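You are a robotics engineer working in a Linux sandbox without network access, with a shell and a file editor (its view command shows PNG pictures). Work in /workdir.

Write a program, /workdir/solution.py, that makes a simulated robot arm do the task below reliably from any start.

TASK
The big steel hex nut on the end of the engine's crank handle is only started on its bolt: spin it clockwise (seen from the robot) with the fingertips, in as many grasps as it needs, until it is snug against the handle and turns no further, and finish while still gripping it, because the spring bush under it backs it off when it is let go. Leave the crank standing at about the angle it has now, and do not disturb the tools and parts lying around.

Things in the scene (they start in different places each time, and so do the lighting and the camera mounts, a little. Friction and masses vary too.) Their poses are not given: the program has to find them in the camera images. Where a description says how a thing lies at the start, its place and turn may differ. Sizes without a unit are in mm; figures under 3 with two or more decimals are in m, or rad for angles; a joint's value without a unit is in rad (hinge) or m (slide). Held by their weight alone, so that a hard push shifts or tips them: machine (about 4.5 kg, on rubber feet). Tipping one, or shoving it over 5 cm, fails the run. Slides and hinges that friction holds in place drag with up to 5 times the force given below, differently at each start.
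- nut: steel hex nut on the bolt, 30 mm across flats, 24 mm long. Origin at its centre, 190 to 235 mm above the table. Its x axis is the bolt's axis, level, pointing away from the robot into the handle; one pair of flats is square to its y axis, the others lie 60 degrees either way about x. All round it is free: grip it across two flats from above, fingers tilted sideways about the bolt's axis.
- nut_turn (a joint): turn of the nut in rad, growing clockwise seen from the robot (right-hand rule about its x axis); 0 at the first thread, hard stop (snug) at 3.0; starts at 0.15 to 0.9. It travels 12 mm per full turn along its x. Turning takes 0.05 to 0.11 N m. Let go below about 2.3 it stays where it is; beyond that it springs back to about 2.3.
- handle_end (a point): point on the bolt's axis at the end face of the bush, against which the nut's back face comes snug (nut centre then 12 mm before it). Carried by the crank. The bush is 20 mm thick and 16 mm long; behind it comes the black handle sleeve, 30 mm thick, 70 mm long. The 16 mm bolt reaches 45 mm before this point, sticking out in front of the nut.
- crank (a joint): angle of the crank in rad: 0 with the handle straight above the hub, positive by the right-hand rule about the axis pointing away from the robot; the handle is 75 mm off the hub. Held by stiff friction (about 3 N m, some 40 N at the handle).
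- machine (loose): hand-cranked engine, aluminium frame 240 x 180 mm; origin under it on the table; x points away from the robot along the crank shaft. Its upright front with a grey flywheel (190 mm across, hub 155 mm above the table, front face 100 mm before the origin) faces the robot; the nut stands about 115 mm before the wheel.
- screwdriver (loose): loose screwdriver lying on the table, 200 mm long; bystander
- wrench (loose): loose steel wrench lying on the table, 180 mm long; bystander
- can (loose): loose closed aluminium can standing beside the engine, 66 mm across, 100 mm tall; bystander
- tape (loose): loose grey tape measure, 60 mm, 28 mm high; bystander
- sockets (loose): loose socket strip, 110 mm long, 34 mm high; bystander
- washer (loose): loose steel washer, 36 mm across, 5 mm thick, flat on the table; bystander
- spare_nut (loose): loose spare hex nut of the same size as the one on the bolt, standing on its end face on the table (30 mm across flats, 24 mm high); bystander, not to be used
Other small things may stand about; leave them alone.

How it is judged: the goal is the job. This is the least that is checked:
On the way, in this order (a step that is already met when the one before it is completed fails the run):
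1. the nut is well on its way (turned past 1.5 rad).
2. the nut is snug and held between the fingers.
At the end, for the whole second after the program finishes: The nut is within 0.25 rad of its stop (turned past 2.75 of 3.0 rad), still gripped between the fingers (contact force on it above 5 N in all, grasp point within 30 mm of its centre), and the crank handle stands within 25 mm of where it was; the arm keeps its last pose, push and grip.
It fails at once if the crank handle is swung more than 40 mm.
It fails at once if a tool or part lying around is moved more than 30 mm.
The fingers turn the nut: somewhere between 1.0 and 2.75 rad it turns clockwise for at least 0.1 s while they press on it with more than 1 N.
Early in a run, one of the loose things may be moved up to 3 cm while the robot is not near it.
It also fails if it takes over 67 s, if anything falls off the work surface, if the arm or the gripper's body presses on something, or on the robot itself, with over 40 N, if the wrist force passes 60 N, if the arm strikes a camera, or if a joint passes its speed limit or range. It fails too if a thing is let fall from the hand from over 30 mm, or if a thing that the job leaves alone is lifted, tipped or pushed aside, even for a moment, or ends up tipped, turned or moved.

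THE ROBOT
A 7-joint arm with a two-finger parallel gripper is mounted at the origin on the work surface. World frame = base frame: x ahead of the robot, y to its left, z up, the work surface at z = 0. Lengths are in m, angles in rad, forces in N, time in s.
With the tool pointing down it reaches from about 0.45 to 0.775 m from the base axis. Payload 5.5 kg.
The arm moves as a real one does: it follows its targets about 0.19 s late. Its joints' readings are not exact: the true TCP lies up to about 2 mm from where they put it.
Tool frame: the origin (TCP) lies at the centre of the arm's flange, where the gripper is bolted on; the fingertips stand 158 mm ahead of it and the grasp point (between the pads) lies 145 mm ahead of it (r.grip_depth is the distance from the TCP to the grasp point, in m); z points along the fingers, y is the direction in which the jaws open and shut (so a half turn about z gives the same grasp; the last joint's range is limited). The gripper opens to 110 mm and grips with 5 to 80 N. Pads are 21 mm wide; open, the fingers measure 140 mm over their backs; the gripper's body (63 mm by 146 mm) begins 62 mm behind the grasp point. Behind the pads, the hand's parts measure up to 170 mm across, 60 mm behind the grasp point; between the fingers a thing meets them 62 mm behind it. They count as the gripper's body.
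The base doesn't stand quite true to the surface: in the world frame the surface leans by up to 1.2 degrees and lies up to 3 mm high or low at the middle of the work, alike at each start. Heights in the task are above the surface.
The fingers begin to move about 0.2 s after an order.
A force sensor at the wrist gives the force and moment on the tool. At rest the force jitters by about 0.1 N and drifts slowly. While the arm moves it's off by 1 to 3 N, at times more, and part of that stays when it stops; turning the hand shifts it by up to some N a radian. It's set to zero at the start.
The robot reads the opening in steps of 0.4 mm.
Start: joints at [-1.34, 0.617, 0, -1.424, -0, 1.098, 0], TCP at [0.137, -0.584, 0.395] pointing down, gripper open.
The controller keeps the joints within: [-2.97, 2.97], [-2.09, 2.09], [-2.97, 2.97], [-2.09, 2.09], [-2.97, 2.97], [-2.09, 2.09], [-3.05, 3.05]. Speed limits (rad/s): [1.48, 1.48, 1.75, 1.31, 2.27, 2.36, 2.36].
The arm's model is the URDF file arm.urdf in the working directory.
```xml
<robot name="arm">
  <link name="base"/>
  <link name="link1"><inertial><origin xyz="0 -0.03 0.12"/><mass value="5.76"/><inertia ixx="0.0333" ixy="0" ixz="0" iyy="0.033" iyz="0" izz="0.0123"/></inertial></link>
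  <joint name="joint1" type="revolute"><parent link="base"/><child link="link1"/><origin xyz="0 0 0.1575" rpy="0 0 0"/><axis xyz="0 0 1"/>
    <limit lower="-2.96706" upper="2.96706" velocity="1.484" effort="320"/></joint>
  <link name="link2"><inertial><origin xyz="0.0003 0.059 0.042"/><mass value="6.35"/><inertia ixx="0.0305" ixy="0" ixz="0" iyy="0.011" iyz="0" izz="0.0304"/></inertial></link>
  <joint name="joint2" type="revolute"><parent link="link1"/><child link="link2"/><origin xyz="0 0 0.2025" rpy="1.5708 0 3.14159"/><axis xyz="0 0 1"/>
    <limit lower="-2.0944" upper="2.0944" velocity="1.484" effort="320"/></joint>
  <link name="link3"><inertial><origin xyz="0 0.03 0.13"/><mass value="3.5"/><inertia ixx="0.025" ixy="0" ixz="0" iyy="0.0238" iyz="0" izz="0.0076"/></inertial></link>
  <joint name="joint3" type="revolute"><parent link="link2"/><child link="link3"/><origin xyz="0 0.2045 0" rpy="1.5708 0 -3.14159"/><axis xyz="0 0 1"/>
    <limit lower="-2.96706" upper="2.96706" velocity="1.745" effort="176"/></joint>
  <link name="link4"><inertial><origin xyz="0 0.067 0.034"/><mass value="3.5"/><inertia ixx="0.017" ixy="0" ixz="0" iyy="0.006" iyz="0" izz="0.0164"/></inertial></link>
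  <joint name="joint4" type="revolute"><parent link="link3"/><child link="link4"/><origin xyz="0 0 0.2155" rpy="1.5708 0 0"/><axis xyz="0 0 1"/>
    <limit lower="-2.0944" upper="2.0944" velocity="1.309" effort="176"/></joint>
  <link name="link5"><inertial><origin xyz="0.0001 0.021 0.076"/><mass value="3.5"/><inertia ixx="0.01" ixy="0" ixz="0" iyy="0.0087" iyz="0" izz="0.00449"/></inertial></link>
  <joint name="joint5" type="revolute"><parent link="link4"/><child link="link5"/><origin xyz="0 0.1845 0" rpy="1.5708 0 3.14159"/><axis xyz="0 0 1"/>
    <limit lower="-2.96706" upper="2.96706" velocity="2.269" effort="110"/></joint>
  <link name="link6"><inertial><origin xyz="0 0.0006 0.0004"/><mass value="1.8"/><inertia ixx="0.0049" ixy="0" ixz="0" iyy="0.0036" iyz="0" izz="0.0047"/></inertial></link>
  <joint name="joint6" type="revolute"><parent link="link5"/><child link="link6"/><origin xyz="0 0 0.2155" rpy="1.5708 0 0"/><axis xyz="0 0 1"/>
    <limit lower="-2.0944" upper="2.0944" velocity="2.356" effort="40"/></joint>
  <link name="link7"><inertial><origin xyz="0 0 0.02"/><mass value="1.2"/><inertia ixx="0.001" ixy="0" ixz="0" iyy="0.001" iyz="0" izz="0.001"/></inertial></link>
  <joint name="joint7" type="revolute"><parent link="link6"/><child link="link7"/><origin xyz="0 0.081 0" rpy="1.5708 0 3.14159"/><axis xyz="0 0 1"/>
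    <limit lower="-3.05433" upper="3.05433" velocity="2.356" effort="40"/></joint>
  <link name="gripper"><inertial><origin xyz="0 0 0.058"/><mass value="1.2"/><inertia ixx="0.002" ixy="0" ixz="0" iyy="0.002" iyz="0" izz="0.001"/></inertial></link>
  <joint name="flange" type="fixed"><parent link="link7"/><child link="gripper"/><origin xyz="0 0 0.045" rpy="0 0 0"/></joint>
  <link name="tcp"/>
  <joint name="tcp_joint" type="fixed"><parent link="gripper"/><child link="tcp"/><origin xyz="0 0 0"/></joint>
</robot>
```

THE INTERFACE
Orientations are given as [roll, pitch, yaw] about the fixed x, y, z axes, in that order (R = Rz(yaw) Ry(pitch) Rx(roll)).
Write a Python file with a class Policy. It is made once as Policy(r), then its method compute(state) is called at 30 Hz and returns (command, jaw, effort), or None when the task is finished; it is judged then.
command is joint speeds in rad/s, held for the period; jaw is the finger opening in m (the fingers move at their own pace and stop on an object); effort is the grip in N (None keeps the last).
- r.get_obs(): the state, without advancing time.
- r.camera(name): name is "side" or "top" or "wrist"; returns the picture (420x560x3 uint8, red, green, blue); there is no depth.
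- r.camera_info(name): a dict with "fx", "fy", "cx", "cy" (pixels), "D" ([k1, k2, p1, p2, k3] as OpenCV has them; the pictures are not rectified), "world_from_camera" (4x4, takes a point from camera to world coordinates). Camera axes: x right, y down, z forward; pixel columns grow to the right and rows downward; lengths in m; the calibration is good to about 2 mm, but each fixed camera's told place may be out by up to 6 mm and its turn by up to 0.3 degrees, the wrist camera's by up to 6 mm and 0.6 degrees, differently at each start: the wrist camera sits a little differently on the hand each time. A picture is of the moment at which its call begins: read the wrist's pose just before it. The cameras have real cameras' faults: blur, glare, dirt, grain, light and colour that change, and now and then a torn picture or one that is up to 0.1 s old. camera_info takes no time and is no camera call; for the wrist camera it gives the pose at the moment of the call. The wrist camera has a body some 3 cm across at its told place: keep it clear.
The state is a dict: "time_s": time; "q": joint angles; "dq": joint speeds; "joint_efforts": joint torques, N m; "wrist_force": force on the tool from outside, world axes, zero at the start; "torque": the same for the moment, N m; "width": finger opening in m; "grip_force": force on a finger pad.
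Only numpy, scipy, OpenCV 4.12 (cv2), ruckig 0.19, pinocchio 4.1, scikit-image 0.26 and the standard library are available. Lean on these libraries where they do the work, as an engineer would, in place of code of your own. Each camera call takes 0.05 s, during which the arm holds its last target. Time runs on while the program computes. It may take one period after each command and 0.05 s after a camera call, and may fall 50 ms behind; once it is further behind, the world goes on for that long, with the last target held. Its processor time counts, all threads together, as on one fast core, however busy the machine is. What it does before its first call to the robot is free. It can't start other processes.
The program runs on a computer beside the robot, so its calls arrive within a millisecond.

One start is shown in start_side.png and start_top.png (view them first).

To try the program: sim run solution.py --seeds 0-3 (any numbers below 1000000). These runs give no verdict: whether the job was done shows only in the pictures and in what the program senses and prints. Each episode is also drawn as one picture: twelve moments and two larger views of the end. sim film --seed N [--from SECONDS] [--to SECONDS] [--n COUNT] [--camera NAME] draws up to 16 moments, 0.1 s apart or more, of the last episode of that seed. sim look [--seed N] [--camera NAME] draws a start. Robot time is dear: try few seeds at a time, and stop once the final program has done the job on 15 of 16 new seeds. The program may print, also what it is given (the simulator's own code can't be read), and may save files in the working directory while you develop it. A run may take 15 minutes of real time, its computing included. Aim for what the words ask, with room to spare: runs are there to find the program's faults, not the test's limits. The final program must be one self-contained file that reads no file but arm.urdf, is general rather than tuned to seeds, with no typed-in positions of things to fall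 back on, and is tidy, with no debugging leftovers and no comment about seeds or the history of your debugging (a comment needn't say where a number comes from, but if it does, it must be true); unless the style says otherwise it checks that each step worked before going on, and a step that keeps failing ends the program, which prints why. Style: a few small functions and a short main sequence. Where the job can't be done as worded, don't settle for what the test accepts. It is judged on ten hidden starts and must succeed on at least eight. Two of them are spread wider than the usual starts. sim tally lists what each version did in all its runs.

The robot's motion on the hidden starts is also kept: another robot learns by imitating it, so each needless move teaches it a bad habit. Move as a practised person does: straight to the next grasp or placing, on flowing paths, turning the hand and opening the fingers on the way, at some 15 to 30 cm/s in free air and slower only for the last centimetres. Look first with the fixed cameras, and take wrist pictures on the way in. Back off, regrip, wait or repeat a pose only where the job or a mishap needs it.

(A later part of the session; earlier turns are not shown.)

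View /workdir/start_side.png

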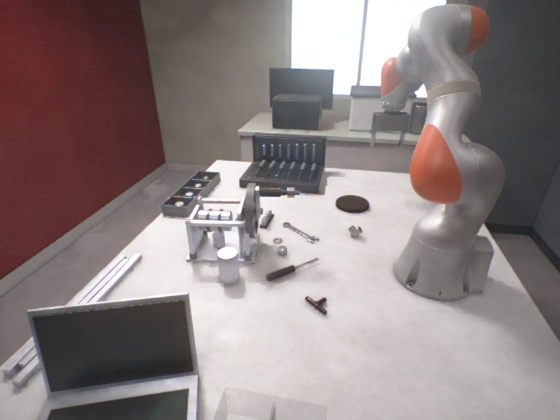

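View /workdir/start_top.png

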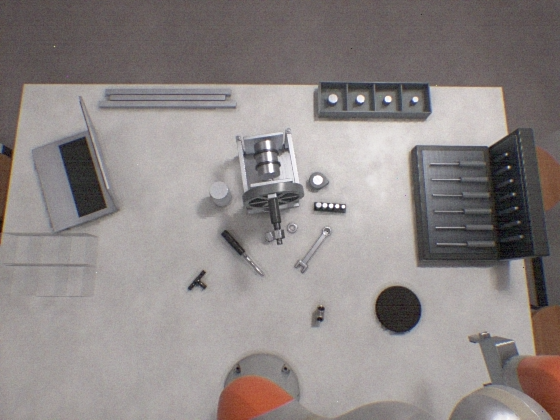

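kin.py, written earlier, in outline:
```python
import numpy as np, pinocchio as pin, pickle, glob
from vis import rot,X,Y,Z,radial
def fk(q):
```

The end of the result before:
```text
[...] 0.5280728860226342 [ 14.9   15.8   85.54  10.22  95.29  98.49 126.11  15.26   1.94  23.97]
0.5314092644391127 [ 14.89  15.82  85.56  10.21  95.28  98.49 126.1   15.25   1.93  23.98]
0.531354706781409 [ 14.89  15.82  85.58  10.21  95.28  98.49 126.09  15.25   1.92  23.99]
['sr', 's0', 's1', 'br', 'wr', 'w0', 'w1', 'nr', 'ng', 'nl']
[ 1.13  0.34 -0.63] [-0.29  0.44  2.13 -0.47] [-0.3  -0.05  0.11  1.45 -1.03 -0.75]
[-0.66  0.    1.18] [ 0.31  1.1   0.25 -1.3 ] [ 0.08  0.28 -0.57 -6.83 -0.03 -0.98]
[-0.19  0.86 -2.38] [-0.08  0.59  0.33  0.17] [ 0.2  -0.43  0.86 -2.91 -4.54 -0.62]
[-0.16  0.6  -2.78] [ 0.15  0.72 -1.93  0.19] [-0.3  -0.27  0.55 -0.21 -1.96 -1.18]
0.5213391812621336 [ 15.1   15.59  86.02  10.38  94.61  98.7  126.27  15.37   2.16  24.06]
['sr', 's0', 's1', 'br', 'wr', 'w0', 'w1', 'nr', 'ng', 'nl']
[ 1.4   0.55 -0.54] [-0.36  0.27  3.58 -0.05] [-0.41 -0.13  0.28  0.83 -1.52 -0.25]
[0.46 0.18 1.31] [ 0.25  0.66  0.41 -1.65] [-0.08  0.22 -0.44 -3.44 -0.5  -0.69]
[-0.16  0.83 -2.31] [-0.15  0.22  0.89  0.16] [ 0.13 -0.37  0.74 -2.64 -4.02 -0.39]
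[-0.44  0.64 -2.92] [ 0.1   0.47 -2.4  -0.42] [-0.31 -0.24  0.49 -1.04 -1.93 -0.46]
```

```bash
cd /workdir; cat > kin2.py <<'E'
from kin import *
D=np.diag([-1.,1,-1]);idx=[0,1,3,4,5,6]
def ik(q,R,p,sw,n):
    q=q.copy();q[2]=sw
    for _ in range(n):
        J=pin.computeFrameJacobian(m,dt,q,F,pin.LOCAL_WORLD_ALIGNED)[:,idx];T=fk(q)
        e=np.r_[p-T[:3,3],pin.log3(R@T[:3,:3].T)];q[idx]+=np.linalg.solve(J.T@J+1e-5*np.eye(6),J.T@e)
    return q
def rng(c,yaw,cr,pitch,kap):
    out=[];gain=0
    for s in(-1,1):
        q=q0.copy();q[0]=np.arctan2(c[1],c[0]);ok=0
        for th in np.arange(0,1.26,.05):
            R=rot(Z,yaw)@rot(X,s*th)@rot(Y,pitch)@D;qp=q;q=ik(q,R,c-.145*R[:,2],kap*s*th,8 if th==0 else 2)
            B=np.array([[-.08,-.02,-.126],[0,0,-.17],[0,0,-.271]])@R.T@rot(Z,yaw)+.075*radial(cr)
            cl=np.hypot(np.maximum(.115-B[:,0],0),np.maximum(np.hypot(B[:,1],B[:,2])-.095,0))-[.03,.07,.095]
            if (abs(q)>LIM-.04).any() or cl.min()<0:break
            if th>0:gain=max(gain,abs(q-qp).max()/.05)
            ok=s*th
        out.append(ok)
    return out,gain
r=np.random.default_rng(0);W={k:[] for k in(0,.3,.6,-.3)}
for i in range(120):
    rad,az,ry,cr=r.uniform(.61,.78),r.uniform(-.4,.4),r.uniform(-.6,.6),r.uniform(-1.1,1.1);yaw=az+ry
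    c=np.array([rad*np.cos(az),rad*np.sin(az),.155])+rot(Z,yaw)@(.075*radial(cr)-.215*X)
    for k in W:
        o=[rng(c,yaw,cr,p,k) for p in(0,.12,.24,.36,-.15)];w=[a[1]-a[0] for a,g in o];j=int(np.argmax(np.minimum(w,2.15)));W[k].append((w[j],j,o[j][1]))
    if W[0][-1][0]<2:print(np.hypot(*c[:2]).round(3),np.array([ry,cr]),[W[k][-1][0].round(2).item() for k in W],W[0][-1][1])
for k in W:a=np.array(W[k]);print(k,(a[:,0]>=2).mean(),(a[:,0]>=1.6).mean(),np.bincount(a[:,1].astype(int)),np.percentile(a[:,2],[50,90,100]))
E
python kin2.py
```

```text
0.501 [0.513 1.029] [1.85, 1.85, 1.85, 1.8] 2
0.497 [0.577 1.006] [1.7, 1.75, 1.75, 1.65] 2
0.397 [ 0.137 -1.038] [1.9, 1.9, 1.9, 1.9] 1
0.457 [0.574 0.198] [1.85, 1.85, 1.85, 1.8] 3
0.48 [0.385 1.06 ] [1.95, 2.0, 2.0, 1.85] 1
0.468 [ 0.508 -0.766] [1.9, 1.9, 1.9, 1.9] 2
0.411 [ 0.534 -0.742] [1.25, 1.25, 1.25, 1.25] 0
0.511 [-0.486 -1.089] [1.7, 1.75, 1.8, 1.65] 0
0 0.9333333333333333 0.9916666666666667 [84 16 15  3  2] [1.56  1.99  3.749]
0.3 0.9416666666666667 0.9916666666666667 [84 16 15  3  2] [1.465 2.    4.319]
0.6 0.9416666666666667 0.9916666666666667 [84 16 15  3  2] [1.359 1.967 5.304]
-0.3 0.9333333333333333 0.9916666666666667 [82 17 15  3  3] [1.658 1.991 3.477]
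```

```bash
cd /workdir; cat > solution.py <<'E'
"""Run the hex nut on the engine's crank handle down until it is snug, and keep hold of it.

The fixed cameras find the engine, the wrist camera refines the bolt's axis and the nut's flats on
the way in, and the hand then swings about that axis, regripping until the wrist feels the stop.
"""
import cv2
import numpy as np
import pinocchio as pin
from ruckig import InputParameter, OutputParameter, Result, Ruckig, Synchronization

cv2.setNumThreads(1)
X, Y, Z = np.eye(3)
ORIGIN = np.zeros(3)
DT = 1 / 30

# The engine. The handle's frame lies at the end face of the bush, x along the bolt.
HUB = 0.155 * Z
THROW = 0.075
HANDLE_X = -0.2005                  # the handle's frame along the engine's x axis
WHEEL_X = np.array([0.1005, 0.128])  # the flywheel's faces in the handle's frame
WHEEL_RADIUS = 0.095
ACROSS_FLATS, NUT_LENGTH = 0.030, 0.024
FLAT = np.pi / 3
LEAD = 0.012 / (2 * np.pi)
MEAN_START, SPRING, STOP = 0.525, 2.3, 3.0  # turns of the nut

# The robot.
Q_LIMIT = np.array([2.97, 2.09, 2.97, 2.09, 2.97, 2.09, 3.05])
DQ_LIMIT = np.array([1.48, 1.48, 1.75, 1.31, 2.27, 2.36, 2.36])
GRIP_DEPTH = 0.145
HAND_MOMENT = 1.51                  # N m that the hand's weight adds to the moment when held level
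HAND_DOWN = np.diag([-1.0, 1.0, -1.0])
BODY_RIM = np.array([-0.0315, 0, 0.0694])  # the wrist camera sees nothing below this tool point

# The job.
HOVER = 0.11
JAW_WIDE, JAW_CLEAR = 0.11, 0.052
TOUCH_FORCE, GRIP_FORCE = 8, 40
SNUG_MOMENT = 0.5
OVERRUN = 0.17                      # swing kept in reserve beyond the expected stop
MAX_TILT = 1.25
MAX_GRASPS = 6


class Failure(Exception):
    """A step of the job did not work."""


# ---------------------------------------------------------------- geometry and edge models
# An edge model is an N x 6 array: points on edges, and the edges' directions there.

def frame(position=ORIGIN, roll=0.0, pitch=0.0, yaw=0.0):
    pose = np.eye(4)
    pose[:3, :3], pose[:3, 3] = pin.rpy.rpyToMatrix(roll, pitch, yaw), position
    return pose


def apply(pose, points):
    return points @ pose[:3, :3].T + pose[:3, 3]


def radial(angle):
    """Unit vectors square to x, turned from straight up by the given angles."""
    return np.stack([0 * angle, -np.sin(angle), np.cos(angle)], -1)


def grid(*axes):
    return np.stack(np.meshgrid(*axes), -1).reshape(-1, len(axes))


def line(a, b, n):
    a, span = np.asarray(a), np.subtract(b, a)
    return np.hstack([a + np.outer(np.arange(0.5, n) / n, span), np.tile(span / np.linalg.norm(span), (n, 1))])


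def facing(centre, radius, eye):
    """Middle and half width of the angles over which a cylinder along x shows to the eye."""
    _, y, z = eye - centre
    return np.arctan2(-y, z), np.arccos(radius / np.hypot(y, z))


def rim(centre, radius, eye, n):
    middle, half = facing(centre, radius, eye)
    angles = middle + half * (2 * np.arange(0.5, n) / n - 1)
    return np.hstack([centre + radius * radial(angles), radial(angles + np.pi / 2)])


def flanks(centre, radius, x0, x1, eye, n):
    middle, half = facing(centre, radius, eye)
    sides = centre + radius * radial(np.array([middle - half, middle + half]))
    return np.vstack([line(side + x0 * X, side + x1 * X, n) for side in sides])


def body_edges(eye):
    """Flywheel, top rails and ringed drum, in the engine's frame."""
    drum = 0.114 * Z
    return np.vstack([rim(HUB + (HANDLE_X + x) * X, WHEEL_RADIUS, eye, 16) for x in WHEEL_X]
                     + [flanks(y * Y + 0.148 * Z, 0.008, -0.05, 0.11, eye, 8) for y in (-0.079, 0.079)]
                     + [rim(drum + x * X, 0.037, eye, 6)[1:-1] for x in (0.016, 0.024, 0.058, 0.066)]
                     + [flanks(drum, 0.033, -0.01, 0.09, eye, 5)])


def sleeve_edges(eye, n):
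    """Sleeve and bush, in the handle's frame."""
    return np.vstack([flanks(ORIGIN, 0.0149, 0.021, 0.085, eye, 2 * n),
                      flanks(ORIGIN, 0.0102, 0.003, 0.011, eye, n // 3),
                      rim(0.0178 * X, 0.0149, eye, n), rim(0.0876 * X, 0.0149, eye, n)])


def wheel_edges(eye):
    """Flywheel, in the handle's frame turned with the crank."""
    hub = -THROW * Z
    return np.vstack([rim(hub + x * X, WHEEL_RADIUS, eye, 12) for x in WHEEL_X]
                     + [flanks(hub, WHEEL_RADIUS, *(WHEEL_X + (0.003, -0.003)), eye, 4)])


CORNERS = 0.0176 * radial(FLAT * np.arange(7))
PRISM = np.array([[line(a, b, 5), line(a - NUT_LENGTH * X, b - NUT_LENGTH * X, 5),
                   line(a, a - NUT_LENGTH * X, 5)] for a, b in zip(CORNERS, CORNERS[1:])])


def nut_edges(eye):
    """The nut's edges that neither it nor the sleeve hides, in a frame on its back face."""
    flats = (CORNERS[:-1] + CORNERS[1:]) @ eye > ACROSS_FLATS ** 2 / 2
    edges = PRISM[np.c_[flats | (eye[0] > 0), flats, flats | np.roll(flats, 1)]].reshape(-1, 6)
    points, rays = edges[:, :3], eye - edges[:, :3]
    steps = (np.array([[0.005], [0.013], [0.022], [0.035], [0.05]]) - points[:, 0]) / rays[:, 0]
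    passing = np.linalg.norm(points[:, 1:] + steps[..., None] * rays[:, 1:], axis=2)
    return edges[((passing > [[0.011], [0.011], [0.016], [0.016], [0.016]]) | (steps < 0)).all(0)]


def finger_edges():
    """Outline of the wide open fingers, in the tool frame."""
    x, pad, back, tip = 0.0105, JAW_WIDE / 2, JAW_WIDE / 2 + 0.015, 0.158
    left = np.vstack([line((-x, pad + 0.001, tip), (-x, back - 0.001, tip), 6),
                      line((-x, back, 0.156), (-x, back, 0.095), 12),
                      line((-0.009, pad, tip), (0.009, pad, tip), 8),
                      line((x, pad, 0.156), (x, pad, 0.134), 8)])
    return np.vstack([left, left * (1, -1, 1, 1, -1, 1)])


# ---------------------------------------------------------------- matching edges to pictures

class Picture:
    """The brightness edges of one rectified picture, and the pose it was taken from."""
    FAINT = 0.025  # relative brightness change per pixel at which an edge begins to count

    def __init__(self, rgb, info, pose, last_row=np.inf):
        self.pose, self.last_row = pose, last_row
        self.matrix = np.array([[info["fx"], 0, info["cx"]], [0, info["fy"], info["cy"]], [0, 0, 1]])
        grey = cv2.cvtColor(rgb, cv2.COLOR_RGB2GRAY).astype(np.float32)
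        if np.any(info["D"]):
            grey = cv2.undistort(grey, self.matrix, np.array(info["D"]))
        grey = cv2.GaussianBlur(grey, (0, 0), 0.8)
        level = cv2.blur(grey, (31, 31)) + 0.2 * grey.mean() + 1
        gx, gy = (cv2.Scharr(grey, cv2.CV_32F, *d, scale=1 / 32) / level for d in ((1, 0), (0, 1)))
        power = gx * gx + gy * gy + self.FAINT ** 2
        self.gradient = cv2.merge([gx, gy])
        self.direction = cv2.GaussianBlur(cv2.merge([(gx * gx - gy * gy) / power, 2 * gx * gy / power]), (0, 0), 1.2)

    def eye(self, pose):
        """Where the camera is in the given frame."""
        return (self.pose[:3, 3] - pose[:3, 3]) @ pose[:3, :3]

    def rays(self, points):
        return (points - self.pose[:3, 3]) @ self.pose[:3, :3] @ self.matrix.T

    def project(self, points):
        rays = self.rays(points)
        return rays[..., :2] / rays[..., 2:]

    def outline(self, edges, pose):
        """Pixels and unit normals of an edge model that stands at the given pose."""
        pixels = self.project(apply(pose, edges[:, :3]))
        along = self.project(apply(pose, edges[:, :3] + 1e-4 * edges[:, 3:])) - pixels
        return pixels, along[:, ::-1] * (-1, 1) / np.linalg.norm(along, axis=1, keepdims=True)

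    def match(self, edges, pose, shifts):
        """How well the edges' directions agree with the picture, summed, for each shift of the model."""
        pixels, normals = self.outline(edges, frame(shifts.mean(0)) @ pose)
        nx, ny = normals.T * (pixels[:, 1] < self.last_row)
        starts = self.rays(apply(pose, edges[:, :3])).T.astype(np.float32)
        steps = self.rays(self.pose[:3, 3] + shifts).T.astype(np.float32)
        u, v, depth = starts[:, None, :] + steps[:, :, None]
        found = cv2.remap(self.direction, u / depth, v / depth, cv2.INTER_NEAREST).reshape(len(shifts), -1)
        return np.einsum("ij,j", found, np.c_[nx * nx - ny * ny, 2 * nx * ny].ravel().astype(np.float32))

    def snap(self, edges, pose, reach):
        """The nearest clear edge within reach pixels of each model point: pixels, normals, weights."""
        pixels, normals = self.outline(edges, pose)
        offsets = np.arange(-reach - 0.5, reach + 0.6, 0.5)
        probes = (pixels[:, None] + offsets[:, None] * normals[:, None]).astype(np.float32)
        slope = np.abs((cv2.remap(self.gradient, probes, None, cv2.INTER_LINEAR) * normals[:, None]).sum(2))
        offsets, before, here, after = offsets[1:-1], slope[:, :-2], slope[:, 1:-1], slope[:, 2:]
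        peaks = here * (here >= before) * (here > after)
        best = np.arange(len(edges)), (peaks * np.exp(-1.4 * (offsets / reach) ** 2)).argmax(1)
        peak, before, after = peaks[best], before[best], after[best]
        offset = offsets[best[1]] + 0.25 * (after - before) / np.where(peak > 0, 2 * peak - before - after, 1)
        weights = peak ** 2 / (peak ** 2 + self.FAINT ** 2) * (pixels[:, 1] < self.last_row)
        return pixels + offset[:, None] * normals, normals, weights


def fit(views, poses, guess, spread, reaches):
    """Pull the parameters of poses(x) until each (picture, edges) view lies on the picture's edges.

    Returns the parameters and each view's share of points that found an edge.
    """
    x = np.array(guess, float)
    for reach in reaches:
        pixels, normals, strength = map(np.concatenate, zip(*(
            picture.snap(edges, pose, reach) for (picture, edges), pose in zip(views, poses(x)))))

        def miss(trial):
            model = [picture.project(apply(pose, edges[:, :3])) for (picture, edges), pose in zip(views, poses(trial))]
            return ((np.vstack(model) - pixels) * normals).sum(1)

        error, step = miss(x), np.zeros(len(x))
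        jacobian = 100 * np.array([miss(x + nudge) - error for nudge in 0.01 * np.diag(spread)])
        for _ in range(4):
            weights = strength / (1 + ((error + step @ jacobian) / (0.3 * reach)) ** 2)
            step = -np.linalg.solve(jacobian * weights @ jacobian.T + np.eye(len(x)),
                                    jacobian @ (weights * error) + (x - guess) / spread)
        x += step * spread
    return x, [w.mean() for w in np.split(weights, np.cumsum([len(edges) for _, edges in views[:-1]]))]


def engine_candidates(top, count=3):
    """The likeliest (place, yaw) of the engine on the table."""
    places = grid(np.arange(0.52, 0.92, 0.008), np.arange(-0.44, 0.44, 0.008), [0])
    yaws = np.arange(-1.05, 1.06, 0.075)
    scores = np.array([top.match(body_edges(top.eye(frame(places.mean(0), yaw=yaw))), frame(yaw=yaw), places)
                       for yaw in yaws])
    for _ in range(count):
        turn, place = np.unravel_index(scores.argmax(), scores.shape)
        yield places[place], yaws[turn]
        scores[:, np.linalg.norm(places - places[place], axis=1) < 0.025] = -np.inf


def fit_engine(top, side, place, yaw):
    """Refine a candidate in both fixed views. Returns its quality and [handle's place, yaw, lean, crank]."""
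    def poses(x):
        body = frame(x[:3], yaw=x[3])
        handle = body @ frame(HUB + HANDLE_X * X + THROW * radial(x[4]))
        return body, handle, frame(x[5:]) @ body, frame(x[5:]) @ handle  # the side camera may be out of place

    cranks = np.arange(-1.4, 1.41, 0.04)
    body, upright = poses(np.r_[place, yaw, 0, ORIGIN])[:2]
    swings = THROW * (radial(cranks) - Z) @ body[:3, :3].T
    scores = [picture.match(sleeve_edges(picture.eye(upright), 4), upright, swings) for picture in (top, side)]
    guess = np.r_[place, yaw, cranks[np.argmax(2 * scores[0] + scores[1])], ORIGIN]
    body, handle = poses(guess)[:2]
    views = [(picture, edges) for picture in (top, side)
             for edges in (body_edges(picture.eye(body)), sleeve_edges(picture.eye(handle), 4))]
    x, support = fit(views, poses, guess, np.array([0.01, 0.01, 0.005, 0.05, 0.1, 0.004, 0.004, 0.004]), (3, 3, 2, 1.5))
    return np.average(support, weights=(3, 2, 2, 1)), np.r_[poses(x)[1][:3, 3], x[3], 0, x[4]]


def fit_mount(picture):
    """From the fingers, the correction to the wrist camera's told pose in the tool frame, and its quality."""
    edges, steps = finger_edges(), np.arange(-0.008, 0.0081, 0.001)
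    shifts = grid(steps, steps, steps[::2])
    guess = np.r_[shifts[picture.match(edges, frame(), shifts).argmax()], ORIGIN]
    eye = picture.pose[:3, 3]

    def poses(x):
        return [frame(eye + x[:3], *x[3:]) @ frame(-eye)]

    x, (support,) = fit([(picture, edges)], poses, guess, np.repeat([0.004, 0.004], 3), (4, 3, 2, 2))
    return np.linalg.inv(poses(x)[0]), support


class Nut:
    """What is known of the handle's pose and of the nut's turn on it."""
    TRIAL_TURNS = np.linspace(-FLAT / 2, FLAT / 2, 20, endpoint=False)

    def __init__(self, handle):
        self.handle = handle  # place (3), yaw, lean, crank
        self.fixes = []
        self.expect(MEAN_START)

    def expect(self, turn):
        """Take the turn to be about this; pictures settle it within a sixth of a full turn."""
        self.turn = turn
        self.trial_phases, self.votes, self.phases = self.phase + self.TRIAL_TURNS, 0, []

    @property
    def phase(self):
        """A tilt of the hand at which the pads lie on two flats."""
        return self.handle[5] + self.turn

    @property
    def axis(self):
        return self.poses(np.r_[self.handle, 0])[0][:3, 0]

    def centre(self, turned=0.0):
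        return self.handle[:3] - ((STOP - self.turn - turned) * LEAD + NUT_LENGTH / 2) * self.axis

    def located(self):
        """Whether two of the last three pictures agree on the handle's place."""
        return sum(np.linalg.norm(fix[:3] - self.handle[:3]) < 0.004 for fix in self.fixes[-3:]) >= 2

    def poses(self, x):
        """Frames of the sleeve, the wheel and the nut for [place (3), yaw, lean, crank, phase]."""
        sleeve = frame(x[:3], 0, x[4], x[3])
        return sleeve, sleeve @ frame(roll=x[5]), sleeve @ frame((self.turn - STOP) * LEAD * X, x[6])

    def search(self, picture, reach):
        """Slide the handle across the picture to its best match; returns the parameters there."""
        x = np.r_[self.handle, self.phase]
        sleeve, wheel, nut = self.poses(x)
        steps = np.arange(-reach, reach + 1e-4, max(reach / 25, 0.0006))
        across = np.cross(picture.pose[:3, 2], sleeve[:3, 0])
        shifts = grid(steps, steps) @ [sleeve[:3, 0], across / np.linalg.norm(across)]
        scores = (picture.match(sleeve_edges(picture.eye(sleeve), 8), sleeve, shifts)
                  + picture.match(wheel_edges(picture.eye(wheel)), wheel, shifts)
                  + picture.match(nut_edges(picture.eye(nut)), nut, shifts) * bool(self.phases))
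        x[:3] += shifts[scores.argmax()]
        return x

    def vote_on_phase(self, picture, x):
        """The votes for each trial phase with this picture's added."""
        slack = np.outer([-0.001, 0, 0.001], self.axis)
        nuts = [self.poses(np.r_[x[:6], phase])[2] for phase in self.trial_phases]
        return self.votes + np.array([picture.match(nut_edges(picture.eye(nut)), nut, slack).max() for nut in nuts])

    def observe(self, picture, reach):
        """Update from a wrist picture in which the handle lies within reach of where it is thought to be."""
        spread = np.array([0.004, 0.004, 0.004, 0.03, 0.015, 0.03, 0.06])
        x = self.search(picture, reach)
        sleeve, wheel, _ = self.poses(x)
        views = [(picture, sleeve_edges(picture.eye(sleeve), 8)), (picture, wheel_edges(picture.eye(wheel)))]
        x, _ = fit(views, self.poses, x, spread, (4, 3))
        votes = self.vote_on_phase(picture, x)
        x[6] = self.trial_phases[votes.argmax()]
        views.append((picture, nut_edges(picture.eye(self.poses(x)[2]))))
        x, support = fit(views, self.poses, x, spread, (3, 2, 2))
        if support[0] < 0.3 or support[2] < 0.25:
            return
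        self.fixes.append(x[:6])
        self.handle = np.r_[np.median(self.fixes[-3:], 0)[:3], np.median(self.fixes[-5:], 0)[3:]]
        self.votes = votes
        self.phases = [p for p in self.phases + [x[6]] if abs(p - x[6]) < 0.1]
        self.turn = np.median(self.phases) - self.handle[5]


# ---------------------------------------------------------------- the arm
# The hand's coordinates: the pivot (radius, azimuth, height), the yaw and lean of the bolt's axis
# through it, the hand's pitch towards the wheel, its tilt about the axis, and how far it stands off.
PITCH, TILT, STANDOFF = 5, 6, 7


def coordinates(pivot, yaw, lean, pitch, tilt, standoff):
    return np.array([np.hypot(*pivot[:2]), np.arctan2(pivot[1], pivot[0]), pivot[2], yaw, lean, pitch, tilt, standoff])


def tool_pose(radius, azimuth, height, yaw, lean, pitch, tilt, standoff):
    pivot = (radius * np.cos(azimuth), radius * np.sin(azimuth), height)
    pose = frame(pivot, tilt, lean, yaw) @ frame(pitch=pitch) @ frame((GRIP_DEPTH + standoff) * Z)
    pose[:3, :3] = pose[:3, :3] @ HAND_DOWN
    return pose


class Arm:
    """Kinematics, and a jerk-limited set point that follows a goal in the hand's coordinates."""
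    SPEED = np.array([0.15, 0.58, 0.10, 0.8, 0.3, 0.4, 0.9, 0.14])
    ACTIVE = [0, 1, 3, 4, 5, 6]  # the elbow stays upright

    def __init__(self, q):
        self.model = pin.buildModelFromUrdf("arm.urdf")
        self.data, self.tcp = self.model.createData(), self.model.getFrameId("tcp")
        self.q = np.array(q)
        pose = self.forward(self.q)
        roll, pitch, yaw = pin.rpy.matrixToRpy(pose[:3, :3] @ HAND_DOWN)
        self.at = coordinates(apply(pose, GRIP_DEPTH * Z), yaw, pitch, 0, roll, 0)
        self.ruckig, self.input, self.output = Ruckig(8, DT), InputParameter(8), OutputParameter(8)
        self.input.current_position = self.at
        self.input.max_acceleration, self.input.max_jerk = 2.5 * self.SPEED, 15 * self.SPEED
        self.input.synchronization = Synchronization.No
        self.arrived = False

    def forward(self, q):
        pin.framesForwardKinematics(self.model, self.data, q)
        return self.data.oMf[self.tcp].homogeneous.copy()

    def inverse(self, pose, q, rounds=2):
        q = q.copy()
        for _ in range(rounds):
            now = self.forward(q)
            error = np.r_[pose[:3, 3] - now[:3, 3], pin.log3(pose[:3, :3] @ now[:3, :3].T)]
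            jacobian = pin.computeFrameJacobian(self.model, self.data, q, self.tcp, pin.LOCAL_WORLD_ALIGNED)
            jacobian = jacobian[:, self.ACTIVE]
            q[self.ACTIVE] += np.linalg.solve(jacobian.T @ jacobian + 1e-4 * np.eye(6), jacobian.T @ error)
        return q

    def follow(self, goal, tilt_speed=SPEED[TILT], give=ORIGIN):
        """Joint speeds for one period's progress towards the goal, the whole hand displaced by give."""
        self.input.target_position = goal
        self.input.max_velocity = np.r_[self.SPEED[:TILT], tilt_speed, self.SPEED[STANDOFF]]
        self.arrived = self.ruckig.update(self.input, self.output) == Result.Finished
        self.output.pass_to_input(self.input)
        self.at = np.array(self.output.new_position)
        wanted = self.inverse(frame(give) @ tool_pose(*self.at), self.q)
        step = np.clip(wanted, 0.01 - Q_LIMIT, Q_LIMIT - 0.01) - self.q
        step /= max(1, np.max(np.abs(step) / (0.85 * DQ_LIMIT * DT)))
        self.q += step
        return step / DT

    def tilt_limit(self, nut, pitch, sense):
        """How far the hand can swing one way round the nut, inside the joints' ranges and clear of the wheel."""
        parts = np.array([[-0.08, -0.02, 0.019], [0, 0, -0.025], [0, 0, -0.126]])  # camera, flange, wrist
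        room = np.array([0.03, 0.07, 0.095])
        to_wheel = np.linalg.inv(nut.poses(np.r_[nut.handle, 0])[1])
        place = coordinates(nut.centre(), *nut.handle[3:5], pitch, 0, 0)
        q, limit = np.array([place[1], 0.5, 0, -1.9, 0, 0.8, place[1] - place[3]]), 0.0
        for place[TILT] in sense * np.linspace(0, MAX_TILT, 21):
            pose = tool_pose(*place)
            q = self.inverse(pose, q, 2 if place[TILT] else 6)
            x, y, z = apply(to_wheel @ pose, parts).T
            gap = np.hypot(np.maximum(WHEEL_X[0] - x, 0), np.maximum(np.hypot(y, z + THROW) - WHEEL_RADIUS, 0))
            if np.any(np.abs(q) > Q_LIMIT - 0.04) or np.any(gap < room):
                break
            limit = place[TILT]
        return limit

    def choose_pitch(self, nut):
        """The least pitch that leaves room for long strokes, with its range of tilt."""
        options = []
        for pitch in (0.0, 0.12, 0.24, 0.36, -0.15):
            low, high = self.tilt_limit(nut, pitch, -1), self.tilt_limit(nut, pitch, 1)
            options.append((high - low, pitch, low, high))
            if high - low > 2.15:
                break
        return max(options)[1:]


def plan_stroke(nut, low, high):
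    """Tilts at which the next grasp starts and ends, and whether it is to reach the stop.

    The nut springs back if let go late, so the last grasp has to cover all of the spring's travel.
    """
    left, free, middle = STOP + OVERRUN - nut.turn, SPRING - 0.08 - nut.turn, (low + high) / 2
    plans = []
    for start in nut.phase % FLAT + FLAT * np.arange(-2, 2):
        plans.append((0, [start, start + left]))
        for back in (FLAT, 2 * FLAT) if free > 0.25 else ():
            end = np.clip(middle + back / 2, start + 0.25, start + free)
            plans.append((back, [start, end, end - back, start + left - back]))

    def cost(plan):
        back, tilts = plan
        return np.abs(np.subtract(tilts, middle)).max() + 0.2 * back + 10 * np.abs(tilts - np.clip(tilts, low, high)).sum()

    back, (start, end, *_) = min(plans, key=cost)
    if not back:
        start = min(start, high - left)  # short of room, the pads go on a little askew
    return max(start, low), min(max(end, low + left * (not back)), high), not back


# ---------------------------------------------------------------- the job

class Policy:
    def __init__(self, r):
        self.r, self.steps = r, self.job()
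        self.jaw, self.effort, self.give = JAW_WIDE, TOUCH_FORCE, np.zeros(3)

    def compute(self, state):
        self.state = state
        try:
            return next(self.steps, None)
        except Failure as why:
            print(f"Stopped: {why}.")
            return None

    def job(self):
        self.arm, self.nut = Arm(self.state["q"]), self.find_nut()
        yield from self.fly_in()
        for _ in range(MAX_GRASPS):
            end, last = yield from self.line_up()
            if (yield from self.grip()) and (yield from self.turn(end, last)):
                print("The nut is snug and held.")
                return
            yield from self.release()
        raise Failure(f"the nut is not snug after {MAX_GRASPS} grasps")

    # Sensing

    def find_nut(self):
        for _ in range(4):
            infos = {name: self.r.camera_info(name) for name in ("top", "side")}
            top, side = (Picture(self.r.camera(name), info, info["world_from_camera"]) for name, info in infos.items())
            quality, handle = max((fit_engine(top, side, *c) for c in engine_candidates(top)), key=lambda f: f[0])
            if quality > 0.27:
                return Nut(handle)
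        raise Failure("the fixed cameras do not show the engine")

    def calibrate_wrist(self):
        """Keep the wrist camera's pose in the tool frame that fits the fingers best so far."""
        info = self.r.camera_info("wrist")
        told = np.linalg.inv(self.arm.forward(self.r.get_obs()["q"])) @ info["world_from_camera"]
        correction, quality = fit_mount(Picture(self.r.camera("wrist"), info, told))
        return quality, correction @ told

    def look(self, reach):
        info, tool = self.r.camera_info("wrist"), self.arm.forward(self.r.get_obs()["q"])
        _, down, depth = apply(np.linalg.inv(self.mount), BODY_RIM)
        last_row = info["cy"] + info["fy"] * down / depth - 4
        self.nut.observe(Picture(self.r.camera("wrist"), info, tool @ self.mount, last_row), reach)

    def tool(self):
        return self.arm.forward(self.state["q"])

    def tilt(self):
        """The hand's measured tilt about the bolt."""
        _, y, z = self.tool()[:3, 1] @ frame(ORIGIN, 0, self.arm.at[4], self.arm.at[3])[:3, :3]
        return np.arctan2(z, y)

    def distance(self):
        """From the grasp point to the nut's centre."""
        return np.linalg.norm(apply(self.tool(), GRIP_DEPTH * Z) - self.nut.centre())

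    def wrench(self):
        """The force on the hand, and the moment about the grasp point without the hand's own weight."""
        fingers, force = self.tool()[:3, 2], self.state["wrist_force"]
        return np.r_[force, self.state["torque"] + np.cross(fingers, HAND_MOMENT * Z - GRIP_DEPTH * force)]

    # Moving

    def command(self, tilt, standoff=0.0, turned=0.0, **options):
        goal = coordinates(self.nut.centre(turned), *self.nut.handle[3:5], self.pitch, tilt, standoff)
        return self.arm.follow(goal, give=self.give, **options), self.jaw, self.effort

    def yield_to_force(self):
        """Give way to what pushes on the hand, so that the engine is not shoved. Returns the contact wrench."""
        wrench = self.wrench() - self.tare
        push = np.linalg.norm(wrench[:3])
        self.give += wrench[:3] * max(1 - 1.5 / max(push, 1e-9), 0) * 0.0003 * DT
        return wrench

    def fly_in(self):
        """Swing over to the nut, calibrating the wrist camera and then sighting the handle on the way."""
        self.pitch = self.arm.choose_pitch(self.nut)[0]
        mounts = []
        for tick in range(360):
            yield self.command(0.0, HOVER)
            goal = np.array(self.arm.input.target_position)
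            way = np.linalg.norm(tool_pose(*goal)[:3, 3] - tool_pose(*self.arm.at)[:3, 3])
            if way < 0.05 and self.nut.located():
                self.pitch, *self.swing = self.arm.choose_pitch(self.nut)
                return
            if tick % 8 == 7 and sum(quality > 0.45 for quality, _ in mounts) < 3:
                mounts.append(self.calibrate_wrist())
                self.mount = max(mounts, key=lambda m: m[0])[1]
            elif tick % 5 == 0 and mounts and way < 0.14:
                self.look(0.045)
        raise Failure("the wrist camera does not show the nut")

    def line_up(self):
        """Bring the open fingers round the nut, square to two flats. Returns the stroke's end and whether it is the last."""
        for tick in range(240):
            if tick < 12 or len(self.nut.phases) < 2 or abs(self.nut.phase - planned) > 0.15:
                planned, (first, end, last) = self.nut.phase, plan_stroke(self.nut, *self.swing)
            start = np.clip(first + self.nut.phase - planned, *self.swing)
            self.give *= 0.9
            if self.arm.at[STANDOFF] < 0.02:
                self.jaw = JAW_CLEAR
            yield self.command(start)
            if self.distance() < 0.002 and abs(self.tilt() - start) < 0.03 and self.nut.located() and self.nut.phases:
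                return end, last
            if tick % 8 == 7 and (abs(self.arm.at[TILT] - start) > 0.05 or self.distance() > 0.008 or not self.nut.located() or not self.nut.phases):
                self.look(0.015)
        raise Failure("the hand could not be lined up with the nut")

    def grip(self):
        """Close lightly, let the hand centre itself, then squeeze. Returns whether the nut is held."""
        tilt, readings = self.arm.input.target_position[TILT], []
        self.jaw, self.effort = 0.02, TOUCH_FORCE
        for tick in range(90):
            if tick < 6:  # the fingers have not begun to move
                readings.append(self.wrench())
                self.tare = np.mean(readings[-3:], 0)
            self.yield_to_force()
            yield self.command(tilt)
            width, squeeze = self.state["width"], self.state["grip_force"]
            if width < 0.026:
                break
            if width < 0.036 and squeeze > 0.5 * TOUCH_FORCE:
                self.effort = GRIP_FORCE
                if squeeze > 0.6 * GRIP_FORCE:
                    return True
        return False

    def turn(self, end, last):
        """Swing the hand clockwise to the end tilt, or until the nut stops. Returns whether it is snug."""
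        start = self.tilt()
        for tick in range(300):
            wrench = self.yield_to_force()
            turned = self.tilt() - start
            moment = -wrench[3:] @ self.nut.axis
            self.dbg = np.r_[wrench[:3], moment, self.nut.turn + turned]
            lead = self.nut.turn + self.arm.at[TILT] - start
            speed = 0.2 if lead > STOP - 0.25 else 0.7
            if self.nut.turn + turned > 2.6 and moment > 1.0:
                hold = self.arm.at[TILT]
                for _ in range(30):
                    wrench = self.yield_to_force()
                    self.dbg = np.r_[wrench[:3], -wrench[3:] @ self.nut.axis, self.nut.turn + self.tilt() - start]
                    yield self.command(hold, turned=hold - start, tilt_speed=speed)
                return True
            if abs(self.tilt() - end) < 0.02:
                break
            yield self.command(end, turned=self.arm.at[TILT] - start, tilt_speed=speed)
        self.nut.expect(min(self.nut.turn + turned, SPRING))
        return False

    def release(self):
        tilt, self.jaw = self.arm.input.target_position[TILT], JAW_CLEAR
        for _ in range(60):
            yield self.command(tilt)
            if self.state["width"] > 0.036:
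                return
        raise Failure("the fingers do not open")
E
cat > dev_tail.py <<'E'

import pickle, time
_P=Policy
class _R:
    def __init__(s,r,p): s.r=r;s.p=p
    def __getattr__(s,n): return getattr(s.r,n)
    def camera(s,n):
        o=s.r.get_obs();i=s.r.camera_info(n);im=s.r.camera(n);s.p.pics.append((n,im,i,o,s.p.where()));return im
_fit=fit;FITS=[]
def fit(v,p,g,sp,re):
    o=_fit(v,p,g,sp,re);FITS.append((len(v),len(g),o));return o
class Policy(_P):
    def __init__(s,r):
        s.pics=[];s.log=[];super().__init__(_R(r,s),) if 0 else _P.__init__(s,_R(r,s))
    def where(s):
        g=s.steps
        while g.gi_yieldfrom is not None and hasattr(g.gi_yieldfrom,'gi_code'): g=g.gi_yieldfrom
        return g.gi_code.co_name
    def compute(s,st):
        t=time.process_time();c=_P.compute(s,st);t=time.process_time()-t
        if hasattr(s,'nut'): s.log.append(dict(st=st,c=c,w=s.where(),at=s.arm.at.copy(),q=s.arm.q.copy(),give=s.give.copy(),h=s.nut.handle.copy(),turn=s.nut.turn,wr=s.wrench()-getattr(s,'tare',0),tilt=s.tilt(),axis=s.nut.axis,cpu=t,gp=apply(s.tool(),GRIP_DEPTH*Z)))
        if c is None:
            k=time.time_ns()%10**13;print('log',k,'pitch',getattr(s,'pitch',0),'swing',np.round(getattr(s,'swing',0),2),'pics',len(s.pics))
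            pickle.dump(dict(log=s.log,pics=s.pics,fits=FITS,mount=getattr(s,'mount',None)),open(f'data/r_{k}.pkl','wb'))
        return c
E
cat > off.py <<'E'
import pickle,glob,time,numpy as np,solution as S
from solution import *
np.set_printoptions(precision=2,suppress=True,linewidth=170)
_f=S.fit;L=[]
def f(*a):o=_f(*a);L.append(o);return o
S.fit=f
def eng(raw):
    top,side=[Picture(im,i,i['world_from_camera']) for im,i in raw]
    return sorted((fit_engine(top,side,*c) for c in engine_candidates(top)),key=lambda f:-f[0])
for fn in sorted(glob.glob('data/p_*')):
    d=pickle.load(open(fn,'rb'));t=time.process_time();o=eng([d['top'],d['side']]);print(np.array([a[0] for a in o]),o[0][1]*[1e3,1e3,1e3,57.3,57.3,57.3],round(time.process_time()-t,2))
for fn in sorted(glob.glob('data/w_*')):
    d=pickle.load(open(fn,'rb'));n=Nut(eng(d['raw'])[0][1]);arm=Arm(d['pics'][0][2]['q']);h0=n.handle.copy();ms=[]
    t=time.process_time();print(arm.choose_pitch(n),time.process_time()-t)
    for im,i,o,g in d['pics'][:3]:
        told=np.linalg.inv(arm.forward(o['q']))@i['world_from_camera'];t=time.process_time();c,q=fit_mount(Picture(im,i,told));ms.append((q,c@told));print(q,((c@told)-told)[:3,3]*1e3,time.process_time()-t)
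    M=max(ms,key=lambda m:m[0])[1]
    for k,(im,i,o,g) in list(enumerate(d['pics']))[-18:]:
        _,dn,dp=apply(np.linalg.inv(M),BODY_RIM);t=time.process_time()
        n.observe(Picture(im,i,arm.forward(o['q'])@M,i['cy']+i['fy']*dn/dp-4),.045 if g[6]>.1 else .015);x,s=L[-1]
        print(k,g[5:],(x[:3]-h0[:3])@frame(yaw=h0[3])[:3,:3]*1e3,np.degrees(x[3:]-np.r_[h0[3:],h0[5]]),np.array(s),round(n.turn,2),round(time.process_time()-t,3))
E
OMP_NUM_THREADS=1 python off.py
```

```text
[0.45 0.22 0.06] [471.04 -10.9  201.78 -13.78   0.   -53.21] 0.52
[0.49 0.1  0.09] [501.82  20.45 227.92 -14.39   0.    10.07] 0.53
[0.45 0.32 0.21] [453.9  190.99 226.17  22.25   0.   -21.5 ] 0.51
[0.41 0.28 0.21] [ 504.68 -113.02  212.81    0.79    0.     36.42] 0.55
[0.42 0.25 0.19] [565.49  28.53 225.37 -30.96   0.    12.42] 0.41
[0.46 0.28 0.28] [505.63 233.35 201.85   1.08   0.   -50.85] 0.38
[0.44 0.23 0.21] [ 415.33 -167.74  195.03    0.78    0.     60.09] 0.51
[0.43 0.3  0.29] [435.43 180.37 224.35  -4.6    0.   -21.73] 0.49
[0.42 0.26 0.24] [455.84  54.12 215.86   8.53   0.    39.98] 0.44
[0.34 0.33 0.27] [505.02 -68.25 207.21  30.16   0.    43.83] 0.55
[0.38 0.15 0.09] [489.86 -56.18 228.65 -15.34   0.     4.06] 0.55
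[0.36 0.27 0.25] [460.34 158.07 213.42   4.95   0.   -40.57] 0.42
(0.0, np.float64(-1.25), np.float64(1.25)) 0.006244964999999603
0.7442088576025925 [ 0.95 -0.43  4.02] 0.01925879499999983
0.838028417520754 [ 0.91 -0.31  3.33] 0.015890028000000278
0.7771555632862108 [ 0.95 -0.31  3.38] 0.016953721000000144
7 [0.   0.11] [-2.07  4.43  3.59] [-0.97  2.33  0.4  32.42] [0.41 0.51 0.6 ] 0.56 0.045
8 [0.   0.11] [-2.43  3.16  4.1 ] [-0.61  1.98  4.04 29.23] [0.52 0.45 0.59] 0.5 0.031
9 [0.   0.11] [-1.63  2.06  5.52] [-1.13  1.86  4.8  34.82] [0.54 0.53 0.65] 0.5 0.033
10 [0.   0.11] [-1.58  1.96  5.67] [-1.13  1.75  4.95 32.53] [0.64 0.55 0.6 ] 0.49 0.033
11 [0.   0.11] [-1.53  2.01  5.75] [-1.16  1.73  5.04 30.01] [0.59 0.55 0.57] 0.48 0.034
12 [0.   0.09] [-1.48  2.01  5.83] [-1.18  1.76  5.1  30.11] [0.57 0.57 0.61] 0.46 0.031
13 [0.   0.05] [-1.56  1.98  5.75] [-1.1   2.11  5.2  33.53] [0.54 0.45 0.64] 0.48 0.032
14 [0.   0.05] [-1.04  1.98  6.2 ] [-1.22  1.53  5.66 33.63] [0.61 0.36 0.65] 0.48 0.033
15 [0.   0.05] [-1.11  1.94  6.82] [-1.28  1.78  5.74 33.94] [0.53 0.35 0.67] 0.48 0.03
16 [-0.06  0.03] [-1.09  1.97  6.42] [-1.18  1.56  5.63 33.61] [0.57 0.29 0.66] 0.48 0.032
17 [-0.3  0. ] [-1.02  2.06  7.05] [-1.22  0.96  5.29 32.48] [0.5  0.3  0.63] 0.47 0.032
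18 [-0.48  0.  ] [-0.93  2.17  7.27] [-1.52  1.54  6.15 32.87] [0.54 0.23 0.72] 0.47 0.033
19 [-0.5  0. ] [-0.48  2.38  7.66] [-1.77  1.53  6.33 32.99] [0.5  0.19 0.64] 0.47 0.032
20 [-0.5  0. ] [-0.26  2.48  7.76] [-1.26  1.71  5.43 32.6 ] [0.48 0.19 0.61] 0.47 0.032
21 [-0.19  0.  ] [-1.15  2.2   7.07] [-1.22  0.66  5.02 33.61] [0.61 0.26 0.66] 0.48 0.032
22 [0.39 0.  ] [-0.92  1.55  7.13] [-1.11  1.07  4.77 35.31] [0.61 0.03 0.6 ] 0.48 0.033
23 [0.5 0. ] [-1.29  1.86  6.42] [-0.61  2.19  5.4  32.22] [0.71 0.03 0.65] 0.48 0.03
24 [0.5 0. ] [-1.38  1.93  6.36] [-0.59  2.19  5.39 32.89] [0.71 0.03 0.66] 0.48 0.029
(0.0, np.float64(-1.25), np.float64(1.25)) 0.007925193000001052
0.7927685635133859 [-2.88  1.62  2.1 ] 0.015581984999998966
0.8115465020536938 [-2.89  1.51  3.1 ] 0.015004736999999935
0.7803274416889321 [-2.88  1.51  3.16] 0.014880755000000079
5 [0.   0.11] [-5.41  5.78 -2.24] [-0.29 -0.1  -2.05 49.43] [0.39 0.02 0.39] 0.9 0.033
6 [0.   0.11] [-5.4   5.97 -7.22] [-0.44 -0.43 -2.18 49.7 ] [0.61 0.19 0.35] 0.9 0.033
7 [0.   0.11] [-6.99  0.97 -1.16] [-0.32  0.96  0.43 48.22] [0.56 0.38 0.46] 0.9 0.036
8 [0.   0.11] [-4.91 -0.81  3.33] [-0.03  0.87 -1.01 44.98] [0.6  0.44 0.54] 0.88 0.034
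9 [0.   0.11] [-4.71 -0.92  4.02] [ 0.1   1.3  -0.93 44.52] [0.58 0.54 0.57] 0.86 0.034
10 [0.   0.09] [-4.72 -0.95  4.18] [ 0.11  1.44 -0.92 44.56] [0.55 0.56 0.59] 0.83 0.031
11 [0.   0.05] [-4.9  -0.92  4.08] [ 0.2   1.39 -1.22 44.64] [0.63 0.46 0.55] 0.8 0.032
12 [0.   0.05] [-4.47 -0.99  4.99] [ 0.29  1.89 -0.81 45.01] [0.59 0.55 0.64] 0.8 0.032
13 [0.   0.05] [-4.89 -0.92  4.44] [ 0.13  1.19 -0.93 44.85] [0.63 0.41 0.59] 0.8 0.034
14 [-0.06  0.03] [-4.88 -0.97  4.38] [ 0.17  1.05 -1.07 44.89] [0.61 0.37 0.58] 0.8 0.034
15 [-0.3  0. ] [-5.85 -0.99  3.49] [ 0.46  1.41 -1.34 44.79] [0.49 0.15 0.56] 0.8 0.034
16 [-0.48  0.  ] [-4.19 -1.11  5.22] [ 0.32  1.05  1.67 46.74] [0.5  0.14 0.53] 0.8 0.032
17 [-0.5  0. ] [-4.39 -1.25  4.88] [ 0.43  1.62 -0.59 47.7 ] [0.51 0.17 0.5 ] 0.8 0.033
18 [-0.5  0. ] [-4.35 -1.35  4.84] [ 0.49  1.5  -0.26 47.61] [0.46 0.16 0.51] 0.8 0.034
19 [-0.19  0.  ] [-4.1  -1.27  5.1 ] [ 0.47  1.26  1.15 48.16] [0.48 0.13 0.53] 0.79 0.035
20 [0.39 0.  ] [-4.49 -1.18  4.56] [ 0.58  2.35  0.08 47.13] [0.58 0.16 0.61] 0.8 0.033
21 [0.5 0. ] [-4.5  -0.75  4.54] [ 0.83  2.54 -0.74 46.21] [0.7  0.16 0.61] 0.81 0.035
22 [0.5 0. ] [-4.51 -0.69  4.44] [ 0.73  2.41 -0.51 46.18] [0.7  0.18 0.59] 0.81 0.033
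(0.0, np.float64(-1.25), np.float64(1.25)) 0.0043698279999997425
0.8063107458392909 [-4.19  0.11 -0.86] 0.012589768999999862
0.8345456488914312 [-4.22  0.07 -0.24] 0.00882546800000128
0.7980543351257754 [-4.16  0.13 -0.28] 0.009133012999999579
7 [0.   0.11] [-5.45 -2.68 -0.6 ] [-0.38  0.65  0.66 39.75] [0.55 0.41 0.66] 0.68 0.019
8 [0.   0.11] [-5.46 -3.19  0.36] [-0.15  0.78 -0.7  38.64] [0.6  0.49 0.57] 0.68 0.019
9 [0.   0.11] [-5.36 -3.74  1.26] [-0.5   0.97 -0.01 35.79] [0.75 0.48 0.61] 0.67 0.02
10 [0.   0.11] [-5.21 -3.91  1.77] [-0.44  0.79 -0.39 41.66] [0.78 0.63 0.66] 0.7 0.019
11 [0.   0.11] [-5.23 -3.9   1.85] [-0.46  0.78 -0.33 40.29] [0.76 0.64 0.65] 0.7 0.019
12 [0.   0.09] [-5.28 -3.93  1.86] [-0.44  0.82 -0.37 40.88] [0.74 0.62 0.66] 0.71 0.018
13 [0.   0.05] [-5.45 -3.81  1.85] [-0.39  0.69 -0.31 41.04] [0.75 0.57 0.67] 0.71 0.019
14 [0.   0.05] [-5.53 -3.65  1.97] [-0.32  0.85 -0.11 40.39] [0.77 0.51 0.7 ] 0.71 0.021
15 [0.   0.05] [-5.6  -3.62  1.94] [-0.36  0.83 -0.11 40.34] [0.74 0.48 0.69] 0.71 0.021
16 [-0.06  0.03] [-5.53 -3.65  2.01] [-0.35  0.87 -0.13 40.5 ] [0.75 0.48 0.71] 0.71 0.02
17 [-0.3  0. ] [-5.37 -3.87 -0.49] [-0.19  0.43  1.3  39.62] [0.68 0.33 0.62] 0.71 0.02
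18 [-0.48  0.  ] [-5.59 -2.91  2.92] [-0.01 -0.39  3.41 39.64] [0.56 0.18 0.6 ] 0.71 0.02
19 [-0.5  0. ] [-5.18 -2.76  2.73] [-0.38  1.1   1.27 39.32] [0.51 0.16 0.62] 0.68 0.021
20 [-0.5  0. ] [-4.95 -2.67  3.2 ] [-0.27  0.43  2.24 39.21] [0.59 0.16 0.58] 0.68 0.02
21 [-0.19  0.  ] [-5.67 -2.91  2.91] [-0.01 -0.66  4.02 39.81] [0.62 0.22 0.59] 0.66 0.019
22 [0.39 0.  ] [-5.81 -3.48  1.25] [-0.23  1.53  0.88 41.12] [0.62 0.23 0.59] 0.66 0.019
23 [0.5 0. ] [-5.79 -3.94  2.24] [-1.    0.26  2.46 39.96] [0.6  0.31 0.51] 0.66 0.019
24 [0.5 0. ] [-5.76 -3.96  2.25] [-1.02  0.26  2.52 39.84] [0.6  0.3  0.51] 0.65 0.019
(0.0, np.float64(-1.25), np.float64(1.25)) 0.004593764999999195
0.8517214651288817 [-2.03 -4.41  1.07] 0.009652197999999501
0.8569206042418902 [-1.95 -4.58  1.79] 0.009721879999998961
0.8294630359290414 [-1.91 -4.56  1.72] 0.008949568000000241
9 [0.   0.11] [ 2.97 -6.91 -5.41] [ 0.67  1.91 -2.65 31.8 ] [0.44 0.42 0.56] 0.6 0.019
10 [0.   0.11] [ 2.96 -8.68 -3.19] [ 0.78  2.71 -2.18 31.77] [0.6  0.59 0.57] 0.6 0.024
11 [0.   0.11] [ 3.67 -9.53 -1.71] [-0.14  2.1  -1.13 27.38] [0.7  0.52 0.62] 0.59 0.03
12 [0.   0.11] [ 3.82 -9.78 -1.32] [-0.16  1.83 -1.19 23.96] [0.76 0.49 0.59] 0.48 0.031
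13 [0.   0.11] [ 3.96 -9.64 -1.46] [-0.32  1.36 -0.66 27.19] [0.77 0.49 0.56] 0.5 0.029
14 [0.   0.09] [ 3.87 -9.66 -1.48] [-0.28  1.4  -0.71 26.92] [0.76 0.46 0.57] 0.49 0.029
15 [0.   0.05] [ 3.87 -9.6  -1.1 ] [-0.26  1.86 -1.31 24.98] [0.78 0.5  0.57] 0.49 0.03
16 [0.   0.05] [ 3.91 -9.42 -0.94] [-0.24  1.62 -0.57 25.32] [0.77 0.35 0.61] 0.47 0.029
17 [0.   0.05] [ 3.89 -9.44 -0.81] [-0.22  1.57 -0.36 25.36] [0.76 0.37 0.6 ] 0.45 0.031
18 [-0.06  0.03] [ 3.94 -9.53 -1.7 ] [-0.27  1.18 -0.71 25.39] [0.72 0.4  0.64] 0.46 0.032
19 [-0.3  0. ] [ 4.15 -9.03 -0.64] [-0.59  0.97  0.03 28.13] [0.72 0.27 0.64] 0.45 0.034
20 [-0.48  0.  ] [ 4.58 -8.8  -0.24] [-0.29  1.12 -0.57 28.09] [0.7  0.16 0.54] 0.47 0.034
21 [-0.5  0. ] [ 3.91 -8.97 -0.82] [-0.22  0.83 -0.63 28.39] [0.54 0.33 0.56] 0.48 0.034
22 [-0.5  0. ] [ 3.98 -8.94 -0.71] [-0.25  0.89 -0.59 28.11] [0.49 0.28 0.57] 0.48 0.033
23 [-0.19  0.  ] [ 4.58 -8.76 -0.07] [-0.29  1.12 -0.36 27.01] [0.71 0.14 0.51] 0.48 0.033
24 [0.39 0.  ] [ 3.75 -9.36 -1.07] [-0.46  1.23 -0.14 29.17] [0.62 0.13 0.54] 0.48 0.033
25 [0.5 0. ] [ 3.6  -9.32 -1.6 ] [-0.7   0.81 -1.89 29.55] [0.57 0.08 0.49] 0.48 0.033
26 [0.5 0. ] [ 4.8  -9.99 -0.65] [-0.42  1.29 -1.95 29.89] [0.58 0.08 0.48] 0.49 0.035
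```

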